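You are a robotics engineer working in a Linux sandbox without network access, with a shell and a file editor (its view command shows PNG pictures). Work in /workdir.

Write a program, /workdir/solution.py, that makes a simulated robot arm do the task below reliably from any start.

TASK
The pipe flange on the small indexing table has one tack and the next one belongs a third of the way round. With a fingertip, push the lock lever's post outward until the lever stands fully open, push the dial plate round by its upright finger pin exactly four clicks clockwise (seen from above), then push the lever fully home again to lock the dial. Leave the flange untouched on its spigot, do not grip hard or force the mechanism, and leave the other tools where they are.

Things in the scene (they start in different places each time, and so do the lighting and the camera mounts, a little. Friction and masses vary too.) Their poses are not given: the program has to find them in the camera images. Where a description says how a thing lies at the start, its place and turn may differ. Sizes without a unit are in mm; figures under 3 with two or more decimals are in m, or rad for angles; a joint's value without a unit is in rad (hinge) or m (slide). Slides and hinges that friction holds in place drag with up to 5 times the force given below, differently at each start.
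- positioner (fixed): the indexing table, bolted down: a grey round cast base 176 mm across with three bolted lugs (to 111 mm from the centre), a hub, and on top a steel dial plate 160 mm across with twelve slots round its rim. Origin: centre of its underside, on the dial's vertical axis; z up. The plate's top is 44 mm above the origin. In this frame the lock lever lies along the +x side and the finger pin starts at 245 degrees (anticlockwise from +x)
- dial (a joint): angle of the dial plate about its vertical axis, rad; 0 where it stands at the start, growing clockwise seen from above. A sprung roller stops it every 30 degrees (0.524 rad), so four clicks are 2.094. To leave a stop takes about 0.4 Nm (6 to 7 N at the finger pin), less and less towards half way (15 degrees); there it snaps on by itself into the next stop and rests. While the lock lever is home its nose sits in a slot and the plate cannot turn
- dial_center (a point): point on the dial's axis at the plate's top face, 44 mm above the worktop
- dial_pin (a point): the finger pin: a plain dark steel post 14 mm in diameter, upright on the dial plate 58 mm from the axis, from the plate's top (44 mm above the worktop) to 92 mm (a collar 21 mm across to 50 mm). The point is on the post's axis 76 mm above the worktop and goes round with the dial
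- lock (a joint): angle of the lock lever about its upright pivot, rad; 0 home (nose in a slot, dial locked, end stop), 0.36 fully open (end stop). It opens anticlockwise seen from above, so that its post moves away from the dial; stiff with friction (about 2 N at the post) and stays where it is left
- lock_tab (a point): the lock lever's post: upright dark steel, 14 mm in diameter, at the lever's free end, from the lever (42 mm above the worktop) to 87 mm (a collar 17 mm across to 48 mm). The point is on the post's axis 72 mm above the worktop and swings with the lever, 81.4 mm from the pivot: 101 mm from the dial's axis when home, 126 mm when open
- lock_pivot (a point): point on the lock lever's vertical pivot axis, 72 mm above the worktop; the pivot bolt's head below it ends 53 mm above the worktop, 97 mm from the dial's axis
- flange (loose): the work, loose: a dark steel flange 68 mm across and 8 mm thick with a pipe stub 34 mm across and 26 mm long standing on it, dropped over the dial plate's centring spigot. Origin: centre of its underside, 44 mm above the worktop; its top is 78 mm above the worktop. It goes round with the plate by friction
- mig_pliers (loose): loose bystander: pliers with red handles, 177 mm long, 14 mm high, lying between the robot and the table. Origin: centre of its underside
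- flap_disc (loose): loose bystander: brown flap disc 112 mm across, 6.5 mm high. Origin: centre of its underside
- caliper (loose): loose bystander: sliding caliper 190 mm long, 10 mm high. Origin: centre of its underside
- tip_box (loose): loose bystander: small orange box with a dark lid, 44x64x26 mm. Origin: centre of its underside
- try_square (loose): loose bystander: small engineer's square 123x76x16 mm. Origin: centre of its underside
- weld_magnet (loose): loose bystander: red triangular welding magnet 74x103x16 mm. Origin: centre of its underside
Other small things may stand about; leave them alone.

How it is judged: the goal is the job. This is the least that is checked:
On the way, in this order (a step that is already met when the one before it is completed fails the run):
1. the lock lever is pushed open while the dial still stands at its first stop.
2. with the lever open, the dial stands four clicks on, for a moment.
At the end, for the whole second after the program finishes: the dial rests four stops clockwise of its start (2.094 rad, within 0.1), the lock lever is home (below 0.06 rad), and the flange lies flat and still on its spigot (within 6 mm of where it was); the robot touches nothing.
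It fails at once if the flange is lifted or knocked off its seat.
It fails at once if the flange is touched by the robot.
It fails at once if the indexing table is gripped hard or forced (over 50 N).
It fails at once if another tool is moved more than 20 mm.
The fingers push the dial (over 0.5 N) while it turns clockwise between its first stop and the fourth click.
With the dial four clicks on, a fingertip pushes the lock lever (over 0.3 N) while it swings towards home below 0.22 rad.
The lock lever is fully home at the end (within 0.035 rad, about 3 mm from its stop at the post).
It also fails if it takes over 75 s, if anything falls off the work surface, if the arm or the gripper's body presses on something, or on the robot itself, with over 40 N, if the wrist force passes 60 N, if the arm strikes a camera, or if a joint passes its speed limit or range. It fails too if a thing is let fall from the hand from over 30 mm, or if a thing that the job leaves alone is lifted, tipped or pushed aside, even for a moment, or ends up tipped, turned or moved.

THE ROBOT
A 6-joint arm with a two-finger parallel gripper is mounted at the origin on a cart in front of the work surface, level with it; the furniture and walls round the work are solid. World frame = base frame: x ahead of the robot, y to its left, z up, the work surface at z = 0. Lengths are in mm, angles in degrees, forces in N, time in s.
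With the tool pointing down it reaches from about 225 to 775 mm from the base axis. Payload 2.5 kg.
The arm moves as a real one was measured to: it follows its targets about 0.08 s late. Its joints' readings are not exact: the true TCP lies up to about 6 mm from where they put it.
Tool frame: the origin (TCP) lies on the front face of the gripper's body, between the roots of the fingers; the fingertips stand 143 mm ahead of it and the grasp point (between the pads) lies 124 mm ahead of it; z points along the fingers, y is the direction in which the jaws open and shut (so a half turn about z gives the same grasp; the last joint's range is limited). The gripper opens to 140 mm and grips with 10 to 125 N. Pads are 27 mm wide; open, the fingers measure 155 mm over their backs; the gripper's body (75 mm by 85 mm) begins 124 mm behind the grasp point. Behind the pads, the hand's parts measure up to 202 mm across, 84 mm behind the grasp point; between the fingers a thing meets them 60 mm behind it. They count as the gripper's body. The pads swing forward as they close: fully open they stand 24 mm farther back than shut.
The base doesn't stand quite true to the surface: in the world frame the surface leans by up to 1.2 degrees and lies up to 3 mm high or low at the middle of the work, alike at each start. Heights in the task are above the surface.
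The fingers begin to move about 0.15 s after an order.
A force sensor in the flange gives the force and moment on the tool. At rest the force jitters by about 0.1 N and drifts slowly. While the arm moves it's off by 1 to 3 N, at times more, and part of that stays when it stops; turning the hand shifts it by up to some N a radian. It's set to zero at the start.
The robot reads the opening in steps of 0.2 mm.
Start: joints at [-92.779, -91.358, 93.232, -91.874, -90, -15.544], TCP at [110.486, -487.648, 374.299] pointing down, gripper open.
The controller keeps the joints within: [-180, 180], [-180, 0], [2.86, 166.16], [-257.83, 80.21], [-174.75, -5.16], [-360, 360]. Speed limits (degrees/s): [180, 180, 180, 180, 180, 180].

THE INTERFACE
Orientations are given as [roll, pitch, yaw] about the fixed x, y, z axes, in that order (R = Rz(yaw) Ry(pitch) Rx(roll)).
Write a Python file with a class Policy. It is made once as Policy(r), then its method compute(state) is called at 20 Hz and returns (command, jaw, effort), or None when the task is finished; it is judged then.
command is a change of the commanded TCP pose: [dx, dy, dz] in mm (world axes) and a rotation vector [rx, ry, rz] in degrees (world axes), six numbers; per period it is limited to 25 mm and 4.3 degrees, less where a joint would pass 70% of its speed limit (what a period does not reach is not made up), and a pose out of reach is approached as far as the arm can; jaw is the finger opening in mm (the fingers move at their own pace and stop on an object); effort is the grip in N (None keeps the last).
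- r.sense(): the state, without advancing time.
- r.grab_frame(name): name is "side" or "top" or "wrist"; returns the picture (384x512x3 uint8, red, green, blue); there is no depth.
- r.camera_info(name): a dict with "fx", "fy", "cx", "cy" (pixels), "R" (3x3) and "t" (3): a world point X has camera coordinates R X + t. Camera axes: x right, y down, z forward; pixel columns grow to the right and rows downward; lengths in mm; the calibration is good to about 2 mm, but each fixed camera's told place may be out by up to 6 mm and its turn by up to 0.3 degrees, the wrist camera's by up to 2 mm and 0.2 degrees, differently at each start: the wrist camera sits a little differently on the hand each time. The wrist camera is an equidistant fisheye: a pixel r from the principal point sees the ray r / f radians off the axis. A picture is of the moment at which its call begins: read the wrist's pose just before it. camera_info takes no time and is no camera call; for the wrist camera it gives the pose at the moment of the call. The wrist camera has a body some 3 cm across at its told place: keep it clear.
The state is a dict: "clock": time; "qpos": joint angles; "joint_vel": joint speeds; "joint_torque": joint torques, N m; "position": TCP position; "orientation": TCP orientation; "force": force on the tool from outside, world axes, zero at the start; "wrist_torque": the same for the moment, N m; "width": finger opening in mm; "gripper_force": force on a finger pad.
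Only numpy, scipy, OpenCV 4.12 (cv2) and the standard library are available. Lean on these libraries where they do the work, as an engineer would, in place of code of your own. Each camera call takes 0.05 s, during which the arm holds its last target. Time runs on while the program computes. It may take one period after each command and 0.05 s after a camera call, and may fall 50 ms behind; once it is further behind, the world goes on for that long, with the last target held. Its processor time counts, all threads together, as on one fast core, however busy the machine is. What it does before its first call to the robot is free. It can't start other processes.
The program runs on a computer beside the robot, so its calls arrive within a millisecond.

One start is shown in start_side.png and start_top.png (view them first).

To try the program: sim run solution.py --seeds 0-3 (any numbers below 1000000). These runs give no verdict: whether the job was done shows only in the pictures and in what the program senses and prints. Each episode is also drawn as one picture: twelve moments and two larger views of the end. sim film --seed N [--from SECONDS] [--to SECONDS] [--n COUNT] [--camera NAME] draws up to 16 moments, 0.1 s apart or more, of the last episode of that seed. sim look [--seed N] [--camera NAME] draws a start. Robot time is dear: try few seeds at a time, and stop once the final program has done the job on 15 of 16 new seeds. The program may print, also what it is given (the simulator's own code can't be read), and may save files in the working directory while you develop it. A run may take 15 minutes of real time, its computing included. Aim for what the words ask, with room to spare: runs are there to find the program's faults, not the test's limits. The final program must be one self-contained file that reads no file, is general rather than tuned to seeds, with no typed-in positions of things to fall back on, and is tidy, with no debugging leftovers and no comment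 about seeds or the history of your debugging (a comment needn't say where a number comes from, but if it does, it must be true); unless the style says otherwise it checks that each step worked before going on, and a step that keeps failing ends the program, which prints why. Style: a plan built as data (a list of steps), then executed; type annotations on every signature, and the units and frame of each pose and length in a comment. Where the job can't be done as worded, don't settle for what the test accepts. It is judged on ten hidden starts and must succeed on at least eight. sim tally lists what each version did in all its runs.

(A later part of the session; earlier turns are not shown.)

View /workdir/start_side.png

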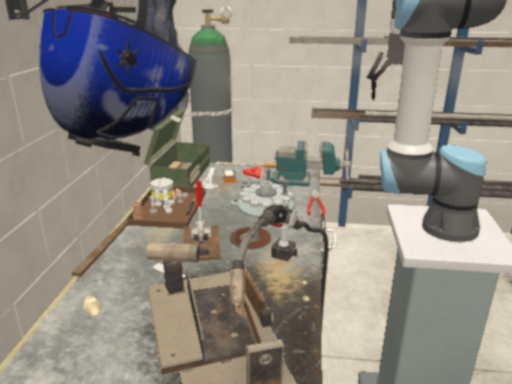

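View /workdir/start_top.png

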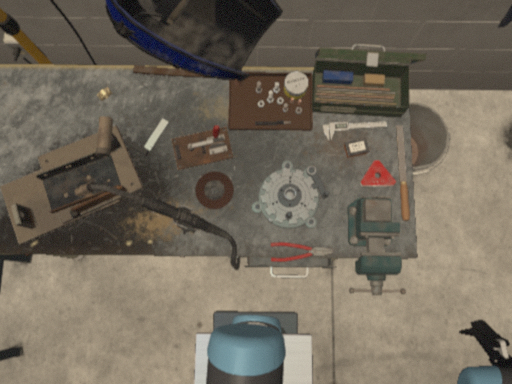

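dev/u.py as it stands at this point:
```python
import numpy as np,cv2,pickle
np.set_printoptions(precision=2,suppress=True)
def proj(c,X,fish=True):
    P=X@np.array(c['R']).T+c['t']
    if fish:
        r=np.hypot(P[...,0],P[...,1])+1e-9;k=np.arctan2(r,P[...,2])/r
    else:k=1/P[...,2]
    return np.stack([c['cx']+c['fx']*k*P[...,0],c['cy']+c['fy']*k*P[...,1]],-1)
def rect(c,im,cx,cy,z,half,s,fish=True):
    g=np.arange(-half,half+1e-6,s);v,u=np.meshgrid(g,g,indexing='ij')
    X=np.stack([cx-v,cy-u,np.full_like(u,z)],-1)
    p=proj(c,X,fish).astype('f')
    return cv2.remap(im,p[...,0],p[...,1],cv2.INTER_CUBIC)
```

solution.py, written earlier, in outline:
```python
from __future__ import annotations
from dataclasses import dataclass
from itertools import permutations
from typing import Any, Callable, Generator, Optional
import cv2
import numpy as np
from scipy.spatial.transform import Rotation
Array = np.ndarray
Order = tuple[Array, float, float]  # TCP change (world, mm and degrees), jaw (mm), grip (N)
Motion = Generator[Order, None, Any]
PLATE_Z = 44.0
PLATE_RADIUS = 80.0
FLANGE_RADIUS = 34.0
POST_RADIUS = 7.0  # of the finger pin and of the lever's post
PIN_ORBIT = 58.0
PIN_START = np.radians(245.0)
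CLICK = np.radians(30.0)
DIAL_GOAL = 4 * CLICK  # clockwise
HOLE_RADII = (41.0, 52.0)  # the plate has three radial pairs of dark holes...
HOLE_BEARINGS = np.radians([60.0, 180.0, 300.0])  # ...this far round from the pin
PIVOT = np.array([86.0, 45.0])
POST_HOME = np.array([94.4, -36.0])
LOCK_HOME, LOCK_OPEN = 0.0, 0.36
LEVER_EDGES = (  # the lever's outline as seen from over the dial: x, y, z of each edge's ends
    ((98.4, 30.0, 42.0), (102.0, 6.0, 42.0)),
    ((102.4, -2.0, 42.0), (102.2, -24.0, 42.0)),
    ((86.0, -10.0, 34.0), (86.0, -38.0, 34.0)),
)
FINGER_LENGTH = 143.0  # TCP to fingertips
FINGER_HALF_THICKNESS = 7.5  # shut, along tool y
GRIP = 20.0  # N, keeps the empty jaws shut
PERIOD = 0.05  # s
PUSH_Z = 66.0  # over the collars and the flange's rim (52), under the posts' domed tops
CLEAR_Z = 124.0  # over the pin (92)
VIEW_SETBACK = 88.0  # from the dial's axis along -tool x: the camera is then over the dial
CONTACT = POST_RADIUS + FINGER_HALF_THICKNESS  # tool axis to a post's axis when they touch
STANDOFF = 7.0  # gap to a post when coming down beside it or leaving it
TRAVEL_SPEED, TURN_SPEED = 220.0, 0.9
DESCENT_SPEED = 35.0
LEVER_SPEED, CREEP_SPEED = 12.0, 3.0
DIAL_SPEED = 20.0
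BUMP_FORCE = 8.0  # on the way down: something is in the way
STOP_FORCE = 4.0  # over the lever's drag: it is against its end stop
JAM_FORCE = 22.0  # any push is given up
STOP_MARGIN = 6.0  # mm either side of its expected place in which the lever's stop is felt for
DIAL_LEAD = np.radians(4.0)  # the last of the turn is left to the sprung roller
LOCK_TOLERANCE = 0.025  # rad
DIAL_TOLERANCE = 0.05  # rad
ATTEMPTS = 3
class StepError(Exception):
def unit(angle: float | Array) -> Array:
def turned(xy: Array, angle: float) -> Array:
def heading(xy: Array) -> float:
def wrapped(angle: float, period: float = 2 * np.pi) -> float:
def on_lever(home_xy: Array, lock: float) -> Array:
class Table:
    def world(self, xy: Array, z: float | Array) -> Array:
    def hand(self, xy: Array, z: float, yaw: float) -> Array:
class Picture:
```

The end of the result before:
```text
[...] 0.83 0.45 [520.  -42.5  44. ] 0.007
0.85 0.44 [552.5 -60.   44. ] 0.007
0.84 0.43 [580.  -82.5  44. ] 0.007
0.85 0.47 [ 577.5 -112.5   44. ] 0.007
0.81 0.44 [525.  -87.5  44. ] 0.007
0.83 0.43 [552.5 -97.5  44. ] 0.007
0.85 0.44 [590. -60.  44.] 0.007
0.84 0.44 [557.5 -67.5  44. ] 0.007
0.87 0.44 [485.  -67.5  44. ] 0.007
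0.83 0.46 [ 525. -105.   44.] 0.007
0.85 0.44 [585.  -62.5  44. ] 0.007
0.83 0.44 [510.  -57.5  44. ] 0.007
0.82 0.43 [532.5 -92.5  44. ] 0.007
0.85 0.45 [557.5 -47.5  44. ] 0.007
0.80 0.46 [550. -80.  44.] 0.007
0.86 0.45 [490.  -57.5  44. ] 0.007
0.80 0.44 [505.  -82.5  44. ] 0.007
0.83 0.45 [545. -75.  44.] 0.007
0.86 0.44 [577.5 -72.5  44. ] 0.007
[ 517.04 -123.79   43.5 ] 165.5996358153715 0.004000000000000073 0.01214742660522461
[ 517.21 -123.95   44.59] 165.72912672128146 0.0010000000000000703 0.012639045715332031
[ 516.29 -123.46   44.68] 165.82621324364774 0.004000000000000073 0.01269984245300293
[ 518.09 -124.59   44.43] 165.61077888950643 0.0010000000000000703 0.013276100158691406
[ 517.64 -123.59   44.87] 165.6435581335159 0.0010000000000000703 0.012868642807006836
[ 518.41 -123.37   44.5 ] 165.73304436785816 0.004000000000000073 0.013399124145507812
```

```bash
cd /workdir; cat > dev/tail.py <<'E'

import pickle, os, time
_P=Policy; _Pic=Picture.__init__; PICS=[]
class _R:
    def __init__(s,r): s.r=r
    def sense(s): return s.r.sense()
    def camera_info(s,n): s.c=s.r.camera_info(n); return s.c
    def grab_frame(s,n):
        im=s.r.grab_frame(n); PICS.append((n,s.c,im)); return im
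class Policy(_P):
    def __init__(s,r):
        s.log=[]; PICS.clear(); super().__init__(_R(r))
    def compute(s,st):
        o=super().compute(st)
        g=s.script;names=[]
        while g is not None and hasattr(g,'gi_code'): names.append(g.gi_code.co_name); g=g.gi_yieldfrom
        s.log.append((st['clock'],names,s.arm.tip(),s.arm.target.copy(),s.arm.force(),st['width'],s.table))
        if o is None:
            L=[l[:-1]+(None if l[-1] is None else vars(l[-1]),) for l in s.log]
            print(s.table)
            pickle.dump((L,PICS),open('dev/log_%d.pkl'%time.time_ns(),'wb'))
        return o
E
cat solution.py dev/tail.py > dev/logged.py; sim run dev/logged.py --seeds 0-1
```

```text
seed 0: ran (40.6 s)
  peaks (forces smoothed over 0.04 s; joint_speed as a share of its limit): {'wrist_N': 13.8, 'joint_speed': 0.47}
  printed:
    find the table: done (dial -0.000, lock -0.002 rad)
    open the lock: done (dial -0.000, lock 0.361 rad)
    turn the dial: done (dial 2.096, lock 0.364 rad)
    shut the lock: done (dial 2.096, lock -0.002 rad)
    Table(origin=array([ 516.91964087, -123.57972479,    1.41153738]), yaw=np.float64(-1.3835161785566341), dial=np.float64(2.0962398536823503), lock=-0.0019999999999999324)
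seed 1: ran (41.25 s)
  peaks (forces smoothed over 0.04 s; joint_speed as a share of its limit): {'wrist_N': 15.71, 'joint_speed': 0.46}
  printed:
    find the table: done (dial -0.000, lock 0.007 rad)
    open the lock: done (dial -0.001, lock 0.370 rad)
    turn the dial: done (dial 2.093, lock 0.376 rad)
    shut the lock: done (dial 2.094, lock 0.007 rad)
    Table(origin=array([574.07703964, -84.43753459,   2.18691754]), yaw=np.float64(-0.7579838340218379), dial=np.float64(2.093997060289377), lock=0.007000000000000076)
seed 0 drawn, picture: /workdir/pics/film_4_0.png
seed 1 drawn, picture: /workdir/pics/film_4_1.png
2 run
```

```bash
cd /workdir; cat > dev/plot.py <<'E'
import sys,glob;sys.path[:0]=['dev','.']
from u import *
fs=sorted(glob.glob('dev/log_*.pkl'))[-int(sys.argv[1]):]
rows=[];pr=[]
for f in fs:
    L,P=pickle.load(open(f,'rb'))
    im=np.full((300,1700,3),255,np.uint8)
    for k in range(-20,21,5): cv2.line(im,(0,150-k*7),(1700,150-k*7),(210,210,210))
    pts=[]
    for t,n,tip,tg,F,w,tb in L:
        if any(k in n for k in('push_lever','push_dial')) and 'move_level' not in n:
            a=tg[3];v=(F[0]*np.cos(a)+F[1]*np.sin(a),-F[0]*np.sin(a)+F[1]*np.cos(a),F[2])
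            for c,x in zip(((0,0,255),(0,150,0),(255,0,0)),v): cv2.circle(im,(int(t*38),int(150-7*x)),2,c,-1)
    rows.append(im);pr.append(np.hstack([p[2][...,::-1] for p in P[-4:]]))
cv2.imwrite('z.png',np.vstack(rows));cv2.imwrite('z2.png',np.vstack(pr))
if len(sys.argv)>2:
    for t,n,tip,tg,F,w,tb in L:
        if n[-1:]==['push_lever'] or 'back_off' in n: print(round(t,2),n[-1],tip,(tg[:3]-tip),F,round(np.linalg.norm(F),1),w)
E
python3 dev/plot.py 2 v | awk 'NR%2==0'
```

View /workdir/z.png

View /workdir/z2.png

View /workdir/pics/film_4_0.png

```text
8.65 push_lever [ 599.25 -166.05   68.48] [ 1.03 -0.54  0.  ] [-0.12 -0.08 -0.07] 0.2 0.0
8.75 push_lever [ 600.   -166.43   68.5 ] [ 1.35 -0.7  -0.02] [ 0.31 -0.1   0.09] 0.3 0.0
8.85 push_lever [ 601.06 -166.97   68.49] [ 1.36 -0.7  -0.01] [ 0.14 -0.12 -0.02] 0.2 0.0
8.95 push_lever [ 602.13 -167.52   68.49] [ 1.36 -0.7  -0.01] [-0.17  0.04 -0.36] 0.4 0.0
9.05 push_lever [ 603.19 -168.07   68.48] [ 1.36 -0.7   0.  ] [ 0.29 -0.02 -0.44] 0.5 0.0
9.15 push_lever [ 604.26 -168.62   68.49] [ 1.36 -0.7  -0.  ] [ 0.26 -0.08  0.16] 0.3 0.0
9.25 push_lever [ 605.32 -169.17   68.48] [ 1.37 -0.7   0.  ] [-0.52  0.71  0.19] 0.9 -0.0
9.35 push_lever [ 605.84 -169.45   68.36] [ 1.92 -0.97  0.12] [-7.74  2.55  4.51] 9.3 -0.0
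9.45 push_lever [ 606.72 -170.15   68.38] [ 2.1  -0.82  0.1 ] [-8.75  1.44  4.5 ] 9.9 -0.0
9.55 push_lever [ 607.67 -170.88   68.4 ] [ 2.21 -0.63  0.09] [-9.25  0.67  4.77] 10.4 -0.0
9.65 push_lever [ 608.66 -171.63   68.42] [ 2.3  -0.44  0.06] [-10.13  -1.01   5.03] 11.4 -0.0
9.75 push_lever [ 609.63 -172.36   68.43] [ 2.39 -0.25  0.05] [-11.11  -1.77   5.78] 12.6 -0.0
9.85 push_lever [ 610.62 -173.09   68.44] [ 2.47 -0.08  0.05] [-12.12  -2.9    5.63] 13.7 -0.0
9.95 push_lever [ 611.65 -173.56   68.34] [ 2.5  -0.15  0.14] [-11.45  -2.25   3.46] 12.2 -0.0
10.05 push_lever [ 612.69 -174.1    68.28] [ 2.53 -0.16  0.2 ] [-10.7   -2.09   3.62] 11.5 -0.0
10.15 push_lever [ 613.74 -174.65   68.24] [ 2.55 -0.16  0.25] [-10.73  -2.48   3.22] 11.5 -0.0
10.25 push_lever [ 614.8  -175.19   68.2 ] [ 2.56 -0.16  0.28] [-10.62  -2.67   2.44] 11.2 -0.0
10.35 push_lever [ 615.86 -175.72   68.17] [ 2.57 -0.18  0.32] [-10.72  -2.83   2.34] 11.3 -0.0
10.45 push_lever [ 616.92 -176.26   68.15] [ 2.57 -0.19  0.34] [-10.39  -2.21   2.43] 10.9 -0.0
10.55 push_lever [ 617.99 -176.82   68.13] [ 2.57 -0.19  0.35] [-10.17  -2.5    1.52] 10.6 -0.0
10.65 push_lever [ 619.07 -177.35   68.13] [ 2.56 -0.2   0.36] [-10.15  -2.4    1.52] 10.5 -0.0
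10.75 push_lever [ 620.15 -177.89   68.12] [ 2.55 -0.21  0.36] [-9.89 -2.25  1.3 ] 10.2 -0.0
10.85 push_lever [ 621.22 -178.43   68.12] [ 2.54 -0.21  0.37] [-10.17  -1.93   1.6 ] 10.5 -0.0
10.95 push_lever [ 622.31 -178.97   68.12] [ 2.52 -0.22  0.36] [-9.62 -2.    1.56] 9.9 -0.0
11.05 push_lever [ 623.39 -179.52   68.13] [ 2.51 -0.22  0.36] [-9.86 -2.05  1.47] 10.2 -0.0
11.15 push_lever [ 624.44 -180.05   68.13] [1.72 0.17 0.35] [-9.29 -2.36  0.8 ] 9.6 -0.0
11.25 push_lever [ 624.99 -180.31   68.14] [1.44 0.3  0.34] [-9.38 -2.28  1.54] 9.8 -0.0
11.35 push_lever [ 625.26 -180.45   68.15] [1.44 0.29 0.33] [-9.17 -2.3   1.11] 9.5 -0.0
11.45 push_lever [ 625.53 -180.59   68.16] [1.43 0.3  0.33] [-9.21 -2.51  1.3 ] 9.6 -0.0
11.55 push_lever [ 625.79 -180.72   68.15] [1.44 0.29 0.33] [-9.1  -2.37  1.59] 9.5 -0.0
11.65 push_lever [ 626.07 -180.86   68.16] [1.43 0.29 0.32] [-9.21 -2.5   1.32] 9.6 -0.0
11.75 push_lever [ 626.34 -181.     68.17] [1.43 0.3  0.32] [-9.14 -2.2   1.41] 9.5 -0.0
11.85 push_lever [ 626.61 -181.14   68.17] [1.42 0.3  0.31] [-9.38 -2.63  1.67] 9.9 -0.0
11.95 push_lever [ 626.89 -181.27   68.17] [1.41 0.29 0.31] [-9.39 -2.66  1.51] 9.9 -0.0
12.05 push_lever [ 627.16 -181.4    68.17] [1.41 0.29 0.31] [-9.24 -2.63  1.47] 9.7 -0.0
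12.15 push_lever [ 627.43 -181.55   68.18] [1.4  0.29 0.3 ] [-9.25 -2.36  1.29] 9.6 -0.0
12.25 push_lever [ 627.7  -181.67   68.18] [1.4  0.28 0.3 ] [-8.99 -2.13  1.55] 9.4 -0.0
12.35 push_lever [ 627.97 -181.81   68.19] [1.39 0.28 0.3 ] [-8.92 -2.56  1.63] 9.4 -0.0
12.45 push_lever [ 628.24 -181.94   68.19] [1.39 0.28 0.3 ] [-9.06 -2.4   2.02] 9.6 -0.0
12.55 push_lever [ 628.52 -182.08   68.2 ] [1.38 0.28 0.29] [-9.04 -2.11  2.06] 9.5 -0.0
12.65 push_lever [ 628.79 -182.2    68.2 ] [1.38 0.26 0.29] [-9.09 -1.78  2.26] 9.5 -0.0
12.75 push_lever [ 629.07 -182.34   68.21] [1.36 0.26 0.28] [-9.42 -2.11  2.04] 9.9 -0.0
12.85 push_lever [ 629.34 -182.47   68.2 ] [1.36 0.25 0.28] [-8.84 -1.56  2.14] 9.2 -0.0
12.95 push_lever [ 629.61 -182.59   68.21] [1.35 0.24 0.27] [-9.11 -1.56  2.47] 9.6 -0.0
13.05 push_lever [ 629.89 -182.71   68.21] [1.35 0.23 0.28] [-9.14 -1.82  2.17] 9.6 -0.0
13.15 push_lever [ 630.17 -182.84   68.22] [1.33 0.22 0.27] [-9.08 -1.76  2.02] 9.5 -0.0
13.25 push_lever [ 630.44 -182.97   68.22] [1.32 0.21 0.26] [-8.67 -1.5   2.09] 9.0 -0.0
13.35 push_lever [ 630.72 -183.1    68.22] [1.32 0.2  0.26] [-8.46 -1.35  2.09] 8.8 -0.0
13.45 push_lever [ 630.99 -183.21   68.23] [1.31 0.18 0.26] [-8.59 -1.85  2.09] 9.0 -0.0
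13.55 push_lever [ 631.27 -183.34   68.23] [1.3  0.17 0.25] [-8.65 -1.22  2.19] 9.0 -0.0
13.65 push_lever [ 631.39 -183.41   68.2 ] [1.45 0.1  0.28] [-10.51  -0.41   3.27] 11.0 -0.0
13.75 push_lever [ 631.49 -183.48   68.18] [1.61 0.04 0.31] [-12.48   0.2    4.37] 13.2 -0.0
13.85 move [ 631.6  -183.54   68.16] [1.42 0.13 0.32] [-14.26   1.08   4.9 ] 15.1 -0.0
13.95 move [ 631.58 -183.53   68.16] [0.04 0.85 0.32] [-13.85   0.78   5.09] 14.8 -0.0
14.05 move [ 631.09 -183.21   68.27] [-1.48  1.56  0.22] [-4.44 -1.62  0.06] 4.7 -0.0
14.15 move [ 630.08 -181.98   68.42] [-2.28  1.26  0.06] [ 0.77 -0.14 -0.15] 0.8 -0.0
14.25 move [ 628.35 -181.02   68.54] [-1.34  0.71 -0.06] [ 0.32 -0.32  0.53] 0.7 -0.0
25.5 move [563.58 -25.61  68.35] [-0.87  0.07 -0.  ] [-0.88 -5.97 -0.28] 6.0 -0.0
25.6 move [562.97 -25.6   68.34] [-2.29  0.2   0.02] [-0.57 -5.65 -0.03] 5.7 -0.0
25.7 move [561.25 -25.45  68.33] [-2.83  0.21  0.02] [ 0.14 -6.   -0.56] 6.0 -0.0
25.8 move [559.04 -25.28  68.33] [-2.19  0.15  0.02] [-0.7  -5.77 -0.43] 5.8 -0.0
32.9 push_lever [ 664.19 -199.     68.17] [-0.54  0.27  0.  ] [0. 0. 0.] 0.0 0.0
33.0 push_lever [ 663.85 -198.85   68.15] [-1.27  0.67  0.02] [-0.27 -0.2   0.55] 0.7 0.0
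33.1 push_lever [ 662.87 -198.34   68.15] [-1.36  0.71  0.02] [-0.22 -0.21 -0.12] 0.3 0.0
33.2 push_lever [ 661.81 -197.78   68.17] [-1.37  0.7   0.  ] [ 0.32 -0.51  0.19] 0.6 0.0
33.3 push_lever [ 660.74 -197.24   68.17] [-1.36  0.71  0.01] [ 0.63 -0.21  0.28] 0.7 0.0
33.4 push_lever [ 659.67 -196.69   68.17] [-1.36  0.71  0.  ] [ 0.06 -0.48 -0.48] 0.7 0.0
33.5 push_lever [ 658.6  -196.15   68.16] [-1.36  0.71  0.01] [ 0.22 -0.16 -0.  ] 0.3 0.0
33.6 push_lever [ 657.54 -195.59   68.16] [-1.36  0.71  0.01] [-0.05 -0.21 -0.35] 0.4 0.0
33.7 push_lever [ 656.87 -195.25   68.27] [-1.75  0.92 -0.1 ] [ 6.43 -2.6  -4.03] 8.0 -0.0
33.8 push_lever [ 655.99 -194.96   68.26] [-1.94  1.17 -0.09] [ 7.11 -4.42 -4.55] 9.5 -0.0
33.9 push_lever [ 654.87 -194.6    68.24] [-1.89  1.36 -0.07] [ 6.55 -5.55 -4.75] 9.8 -0.0
34.0 push_lever [ 653.74 -194.23   68.23] [-1.83  1.54 -0.06] [ 6.53 -7.12 -4.88] 10.8 -0.0
34.1 push_lever [ 652.62 -193.85   68.22] [-1.78  1.7  -0.05] [ 5.77 -7.35 -5.46] 10.8 -0.0
34.2 push_lever [ 651.49 -193.45   68.21] [-1.71  1.86 -0.04] [ 5.33 -8.53 -5.58] 11.5 -0.0
34.3 push_lever [ 650.35 -193.05   68.19] [-1.65  2.   -0.02] [ 4.91 -9.54 -5.42] 12.0 -0.0
34.4 push_lever [ 649.23 -192.63   68.18] [-1.59  2.13 -0.  ] [  4.81 -10.13  -6.29] 12.9 -0.0
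34.5 push_lever [ 648.19 -192.12   68.23] [-1.61  2.17 -0.06] [ 5.42 -9.73 -4.67] 12.1 -0.0
34.6 push_lever [ 647.14 -191.58   68.29] [-1.63  2.18 -0.12] [ 4.88 -9.7  -4.15] 11.6 -0.0
34.7 push_lever [ 646.08 -191.04   68.33] [-1.64  2.19 -0.16] [ 4.59 -9.94 -3.79] 11.6 -0.0
34.8 push_lever [ 645.03 -190.51   68.37] [-1.66  2.21 -0.2 ] [  4.7  -10.24  -3.69] 11.9 -0.0
34.9 push_lever [ 643.96 -189.96   68.39] [-1.65  2.2  -0.21] [  4.85 -10.02  -3.7 ] 11.7 -0.0
35.0 push_lever [ 642.9  -189.41   68.4 ] [-1.66  2.2  -0.23] [  4.51 -10.31  -2.9 ] 11.6 -0.0
35.1 push_lever [ 641.83 -188.85   68.41] [-1.66  2.19 -0.24] [ 4.49 -9.48 -2.69] 10.8 -0.0
35.2 push_lever [ 640.76 -188.28   68.42] [-1.66  2.17 -0.24] [ 4.25 -9.6  -3.04] 10.9 -0.0
35.3 push_lever [ 639.7  -187.72   68.43] [-1.66  2.16 -0.25] [ 4.28 -9.18 -3.07] 10.6 -0.0
35.4 push_lever [ 638.62 -187.15   68.41] [-1.65  2.14 -0.24] [ 4.05 -9.01 -3.21] 10.4 -0.0
35.5 push_lever [ 637.55 -186.58   68.41] [-1.65  2.11 -0.24] [ 4.31 -9.73 -2.94] 11.0 -0.0
35.6 push_lever [ 636.5  -186.02   68.4 ] [-0.87  1.69 -0.22] [ 3.93 -9.18 -3.01] 10.4 -0.0
35.7 push_lever [ 635.99 -185.75   68.39] [-0.62  1.55 -0.22] [ 4.09 -9.02 -3.05] 10.4 -0.0
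35.8 push_lever [ 635.7  -185.59   68.37] [-0.61  1.53 -0.2 ] [ 3.89 -8.58 -3.11] 9.9 -0.0
35.9 push_lever [ 635.44 -185.44   68.38] [-0.61  1.53 -0.2 ] [ 3.93 -8.53 -2.92] 9.8 -0.0
36.0 push_lever [ 635.17 -185.29   68.37] [-0.61  1.51 -0.2 ] [ 3.96 -8.82 -3.08] 10.1 -0.0
36.1 push_lever [ 634.91 -185.15   68.36] [-0.61  1.5  -0.19] [ 3.87 -8.51 -3.07] 9.8 -0.0
36.2 push_lever [ 634.65 -184.99   68.36] [-0.62  1.49 -0.19] [ 3.6  -8.62 -3.3 ] 9.9 -0.0
36.3 push_lever [ 634.38 -184.85   68.36] [-0.62  1.48 -0.19] [ 3.61 -8.31 -3.2 ] 9.6 -0.0
36.4 push_lever [ 634.11 -184.69   68.36] [-0.61  1.46 -0.18] [ 3.99 -8.61 -3.11] 10.0 -0.0
36.5 push_lever [ 633.85 -184.55   68.35] [-0.62  1.45 -0.18] [ 4.19 -8.3  -3.49] 9.9 -0.0
36.6 push_lever [ 633.58 -184.39   68.35] [-0.62  1.43 -0.17] [ 4.1  -8.56 -3.44] 10.1 -0.0
36.7 push_lever [ 633.32 -184.24   68.34] [-0.62  1.42 -0.17] [ 4.03 -8.29 -3.17] 9.7 -0.0
36.8 push_lever [ 633.06 -184.08   68.34] [-0.63  1.4  -0.17] [ 3.97 -8.26 -3.57] 9.8 -0.0
36.9 push_lever [ 632.8  -183.93   68.34] [-0.64  1.38 -0.17] [ 4.06 -8.4  -3.52] 10.0 -0.0
37.0 push_lever [ 632.53 -183.78   68.34] [-0.64  1.37 -0.17] [ 4.19 -8.35 -3.51] 10.0 -0.0
37.1 push_lever [ 632.28 -183.62   68.34] [-0.65  1.35 -0.17] [ 4.55 -7.98 -3.18] 9.7 -0.0
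37.2 push_lever [ 632.01 -183.46   68.33] [-0.65  1.33 -0.16] [ 4.85 -7.87 -3.76] 10.0 -0.0
37.3 push_lever [ 631.75 -183.31   68.32] [-0.65  1.31 -0.15] [ 4.47 -7.73 -3.69] 9.7 -0.0
37.4 push_lever [ 631.49 -183.15   68.32] [-0.66  1.28 -0.15] [ 4.94 -7.39 -3.59] 9.6 -0.0
37.5 push_lever [ 631.23 -182.98   68.32] [-0.67  1.26 -0.15] [ 4.85 -7.1  -3.64] 9.3 -0.0
37.6 push_lever [ 630.97 -182.83   68.32] [-0.68  1.24 -0.15] [ 5.01 -7.13 -3.72] 9.5 -0.0
37.7 push_lever [ 630.7  -182.67   68.3 ] [-0.67  1.22 -0.13] [ 4.79 -7.13 -3.67] 9.3 -0.0
37.8 push_lever [ 630.5  -182.55   68.32] [-0.74  1.24 -0.15] [ 6.24 -7.4  -4.52] 10.7 -0.0
37.9 push_lever [ 630.39 -182.49   68.34] [-0.89  1.32 -0.16] [ 7.63 -8.26 -5.93] 12.7 -0.0
38.0 move [ 630.27 -182.44   68.34] [-0.7   1.22 -0.17] [ 9.77 -8.9  -6.97] 14.9 -0.0
38.1 move [ 630.31 -182.46   68.34] [ 0.67  0.52 -0.17] [ 8.99 -8.71 -6.72] 14.2 -0.0
38.2 move [ 630.83 -182.65   68.26] [ 2.16 -0.32 -0.08] [ 1.91 -3.62 -0.85] 4.2 -0.0
38.3 move [ 632.42 -182.74   68.16] [ 2.38 -1.16  0.01] [ 0.22 -0.38 -0.15] 0.5 -0.0
38.4 move [ 634.3  -183.64   68.17] [ 1.29 -0.67  0.01] [ 0.21 -0.53 -0.26] 0.6 -0.0
```

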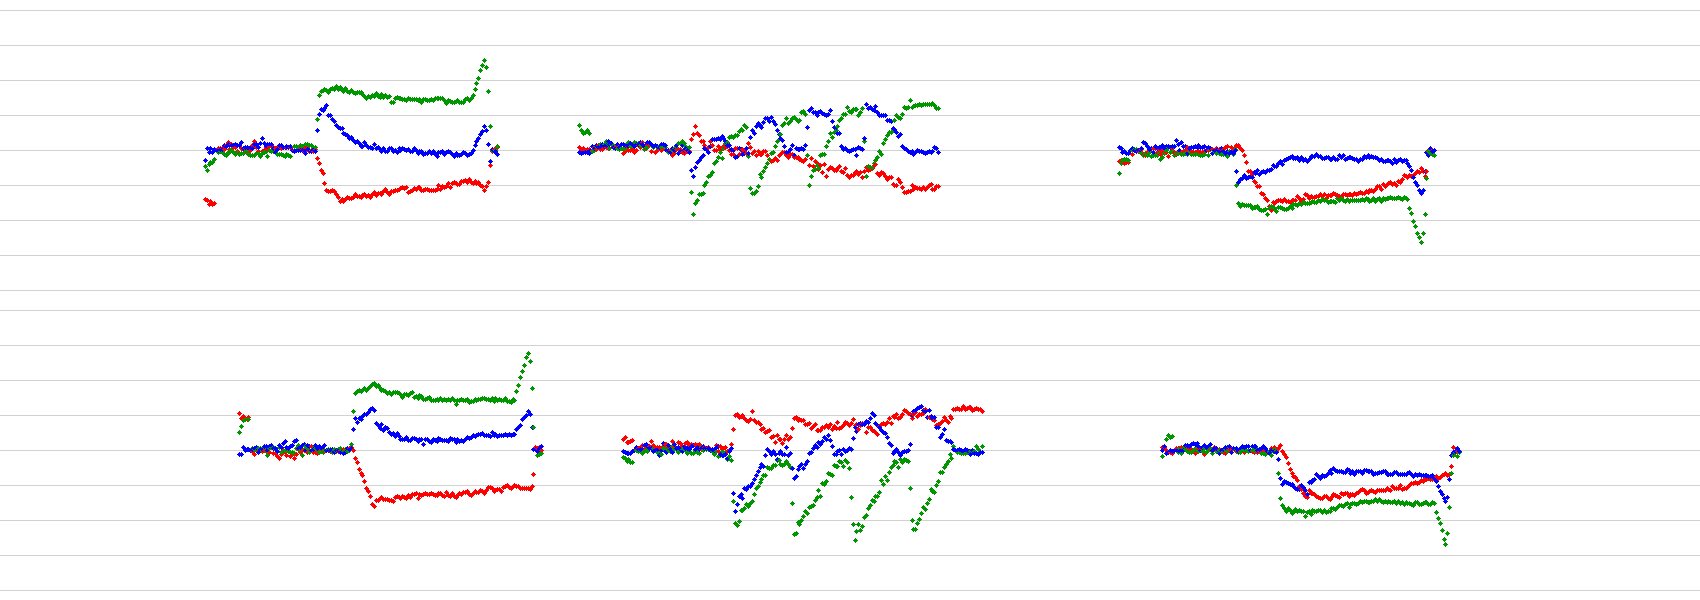

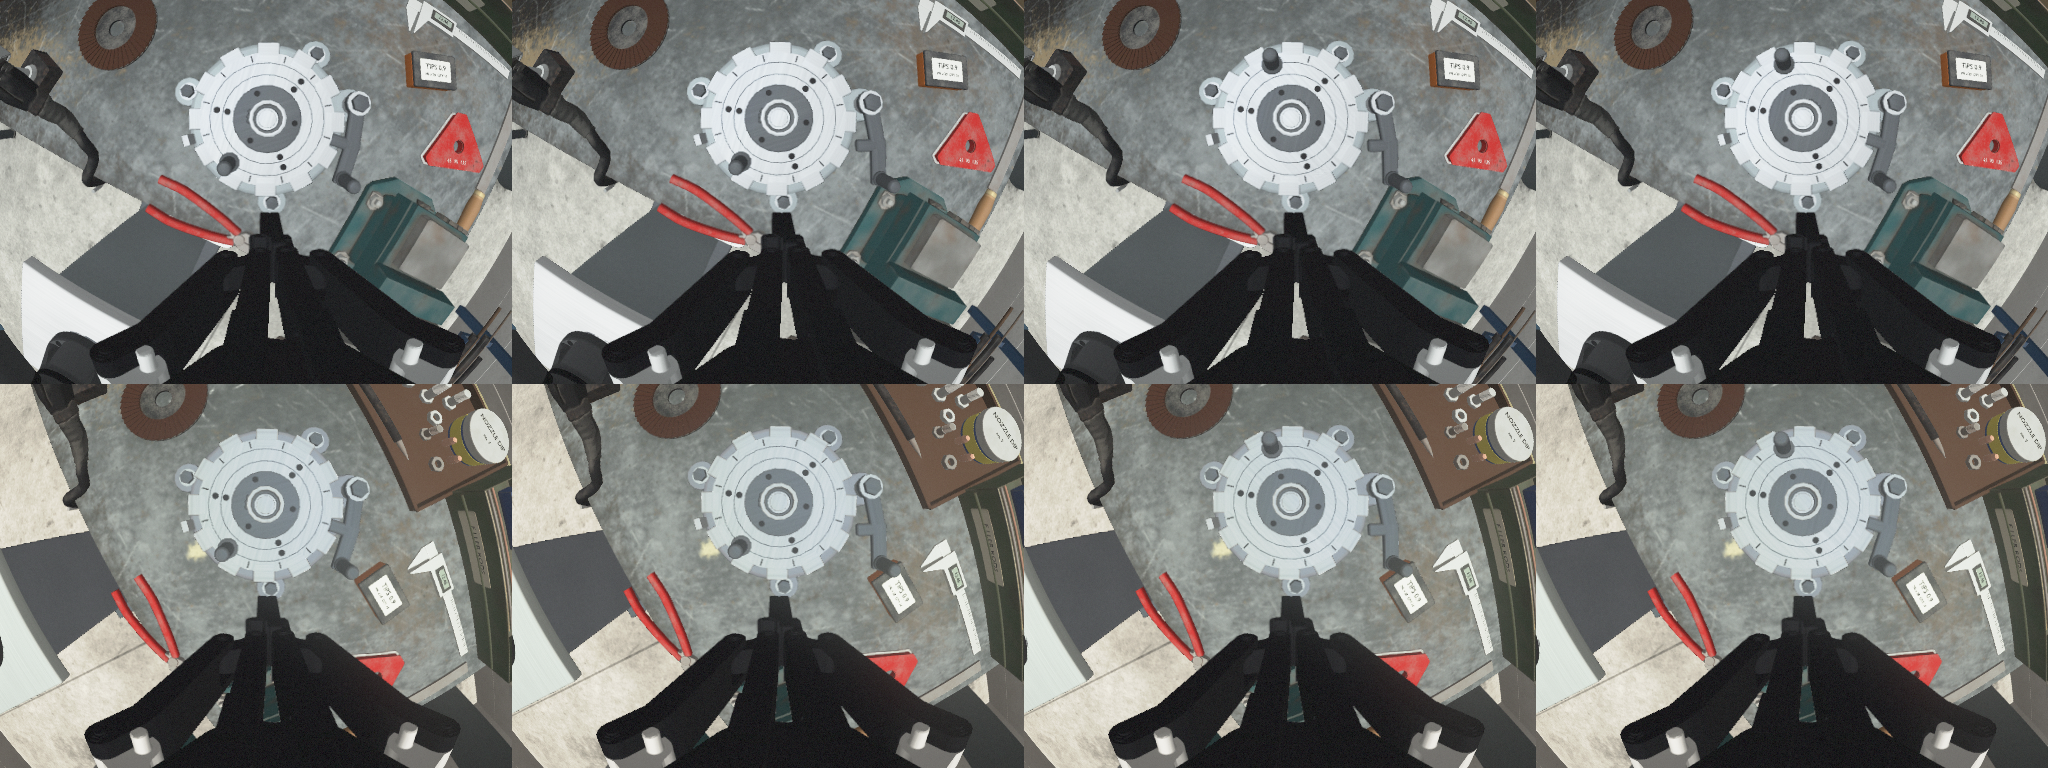

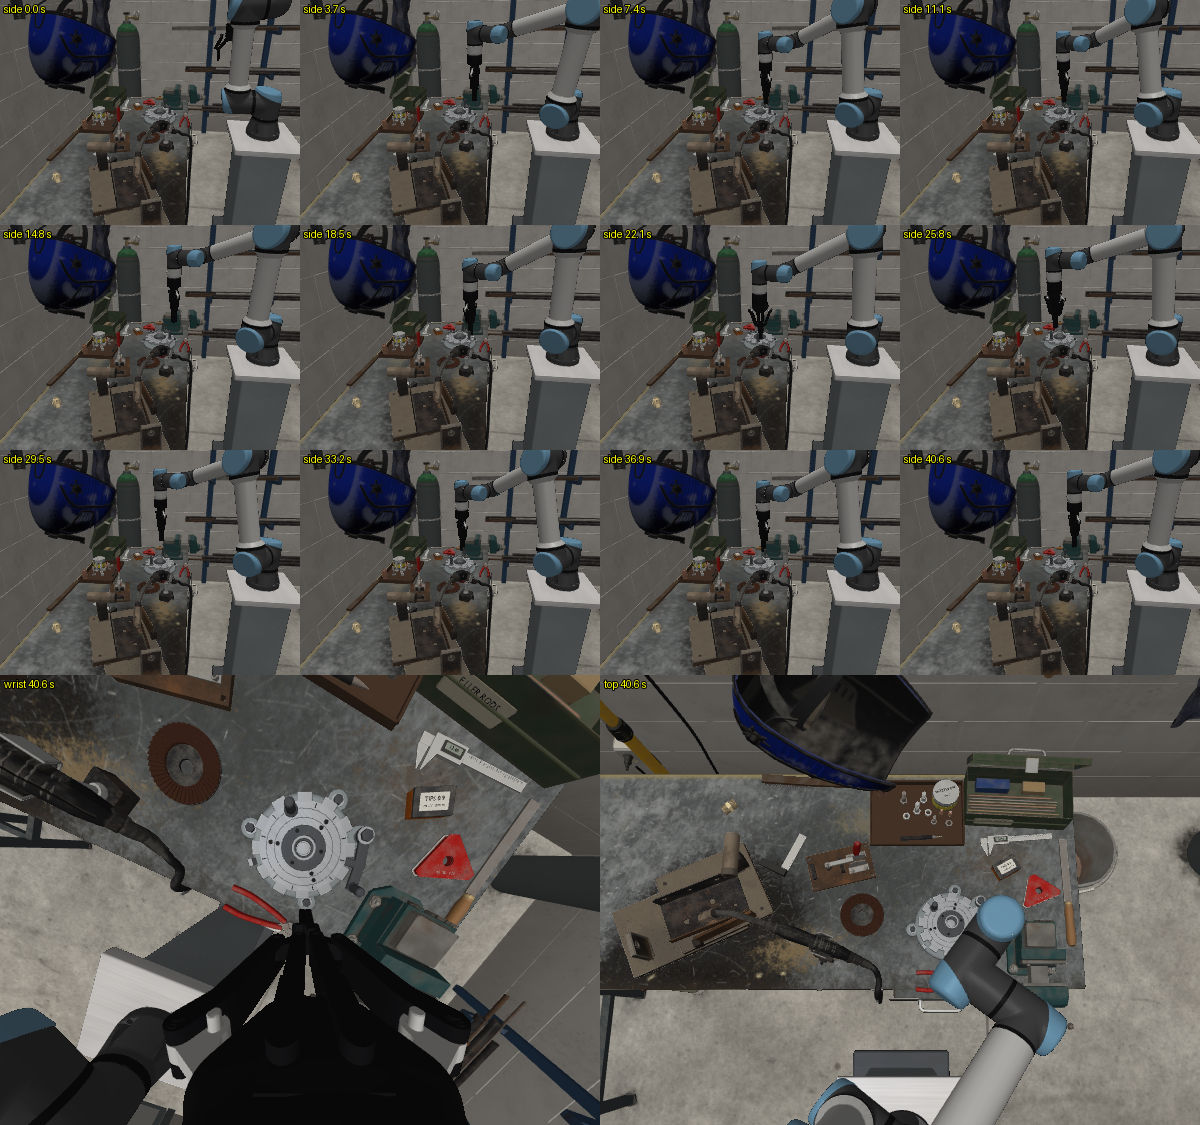

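```bash
cd /workdir; cat > dev/marg.py <<'E'
import sys,glob;sys.path[:0]=['dev','.']
from u import *
import solution as S
class F:
    def __init__(s,c,im):s.c=c;s.im=im
    def camera_info(s,n):return s.c
    def grab_frame(s,n):return s.im
fs=sorted(glob.glob('dev/log_*.pkl'))[-int(sys.argv[1]):]
rows=[]
for f in fs:
    L,P=pickle.load(open(f,'rb'));tb=L[-1][-1];row=[]
    for n,c,im in P[1:]:
        p=S.Picture(F(c,im),n);ce,pin=S.measure_dial(p,tb['origin']+[0,0,44]);T=S.Table(ce-[0,0,44],tb['yaw'])
        hs=np.concatenate([r*S.unit(S.HOLE_BEARINGS+pin) for r in S.HOLE_RADII])
        h=p.sample(ce+np.c_[hs,np.zeros(6)][None]);b=p.sample(ce+np.c_[S.turned(hs,.2),np.zeros(6)][None])
        st=p.sample(ce+np.array([[np.append(58*S.unit(pin+k*2.094),z) for z in range(4,24,2)] for k in range(3)])).mean(1)
        got={}
        def tr(fr,ev,arg):
            if fr.f_code.co_name=='measure_lock':
                def loc(fr,ev,arg):
                    if ev=='return':got.update(fr.f_locals)
                    return loc
                return loc
        sys.settrace(tr)
        try:a=S.measure_lock(p,T)
        except S.StepError:a=np.nan
        sys.settrace(None);k=got['contrast'];an=got['angles']
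        print('hole %.2f pin %.2f lock %.3f peak/med %.2f peak/2nd %.2f'%((h/b).max(),st[0]/st[1:].min(),a,k.max()/np.median(k),k.max()/k[abs(an-a)>.04].max()),ce,len(S.find_holes(p,ce)))
        u,v=np.meshgrid(np.arange(-90,170,.8),np.arange(90,-90,-.8));g=cv2.cvtColor(p.sample(T.world(np.dstack([u,v]),42.)).astype('uint8'),8)
        for i in range(len(k)):cv2.circle(g,(i,224-int(k[i]*100)),1,(0,0,255),-1)
        row.append(g)
    rows.append(np.hstack((row+[row[0]*0]*5)[:5]));print()
cv2.imwrite('z.png',np.vstack(rows))
E
python3 dev/marg.py 2
```

View /workdir/z.png

```text
hole 0.29 pin 0.33 lock 0.001 peak/med 3.35 peak/2nd 1.95 [ 517.5  -123.03   44.86] 9
hole 0.30 pin 0.35 lock -0.002 peak/med 3.63 peak/2nd 1.99 [ 516.91 -123.63   45.34] 9
hole 0.30 pin 0.35 lock 0.364 peak/med 2.86 peak/2nd 1.99 [ 516.91 -123.58   45.05] 10
hole 0.30 pin 0.29 lock 0.364 peak/med 2.84 peak/2nd 2.00 [ 516.96 -123.6    45.17] 9
hole 0.31 pin 0.28 lock -0.002 peak/med 3.60 peak/2nd 2.05 [ 516.92 -123.58   45.15] 9

hole 0.43 pin 0.49 lock 0.007 peak/med 2.48 peak/2nd 1.55 [576.49 -82.73  46.69] 6
hole 0.42 pin 0.45 lock 0.004 peak/med 2.48 peak/2nd 1.57 [574.13 -84.48  46.58] 7
hole 0.42 pin 0.47 lock 0.373 peak/med 2.15 peak/2nd 1.38 [574.07 -84.45  46.13] 6
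hole 0.42 pin 0.43 lock 0.376 peak/med 2.01 peak/2nd 1.31 [574.05 -84.43  46.04] 6
hole 0.42 pin 0.42 lock 0.007 peak/med 2.40 peak/2nd 1.52 [574.07 -84.45  46.25] 6
```

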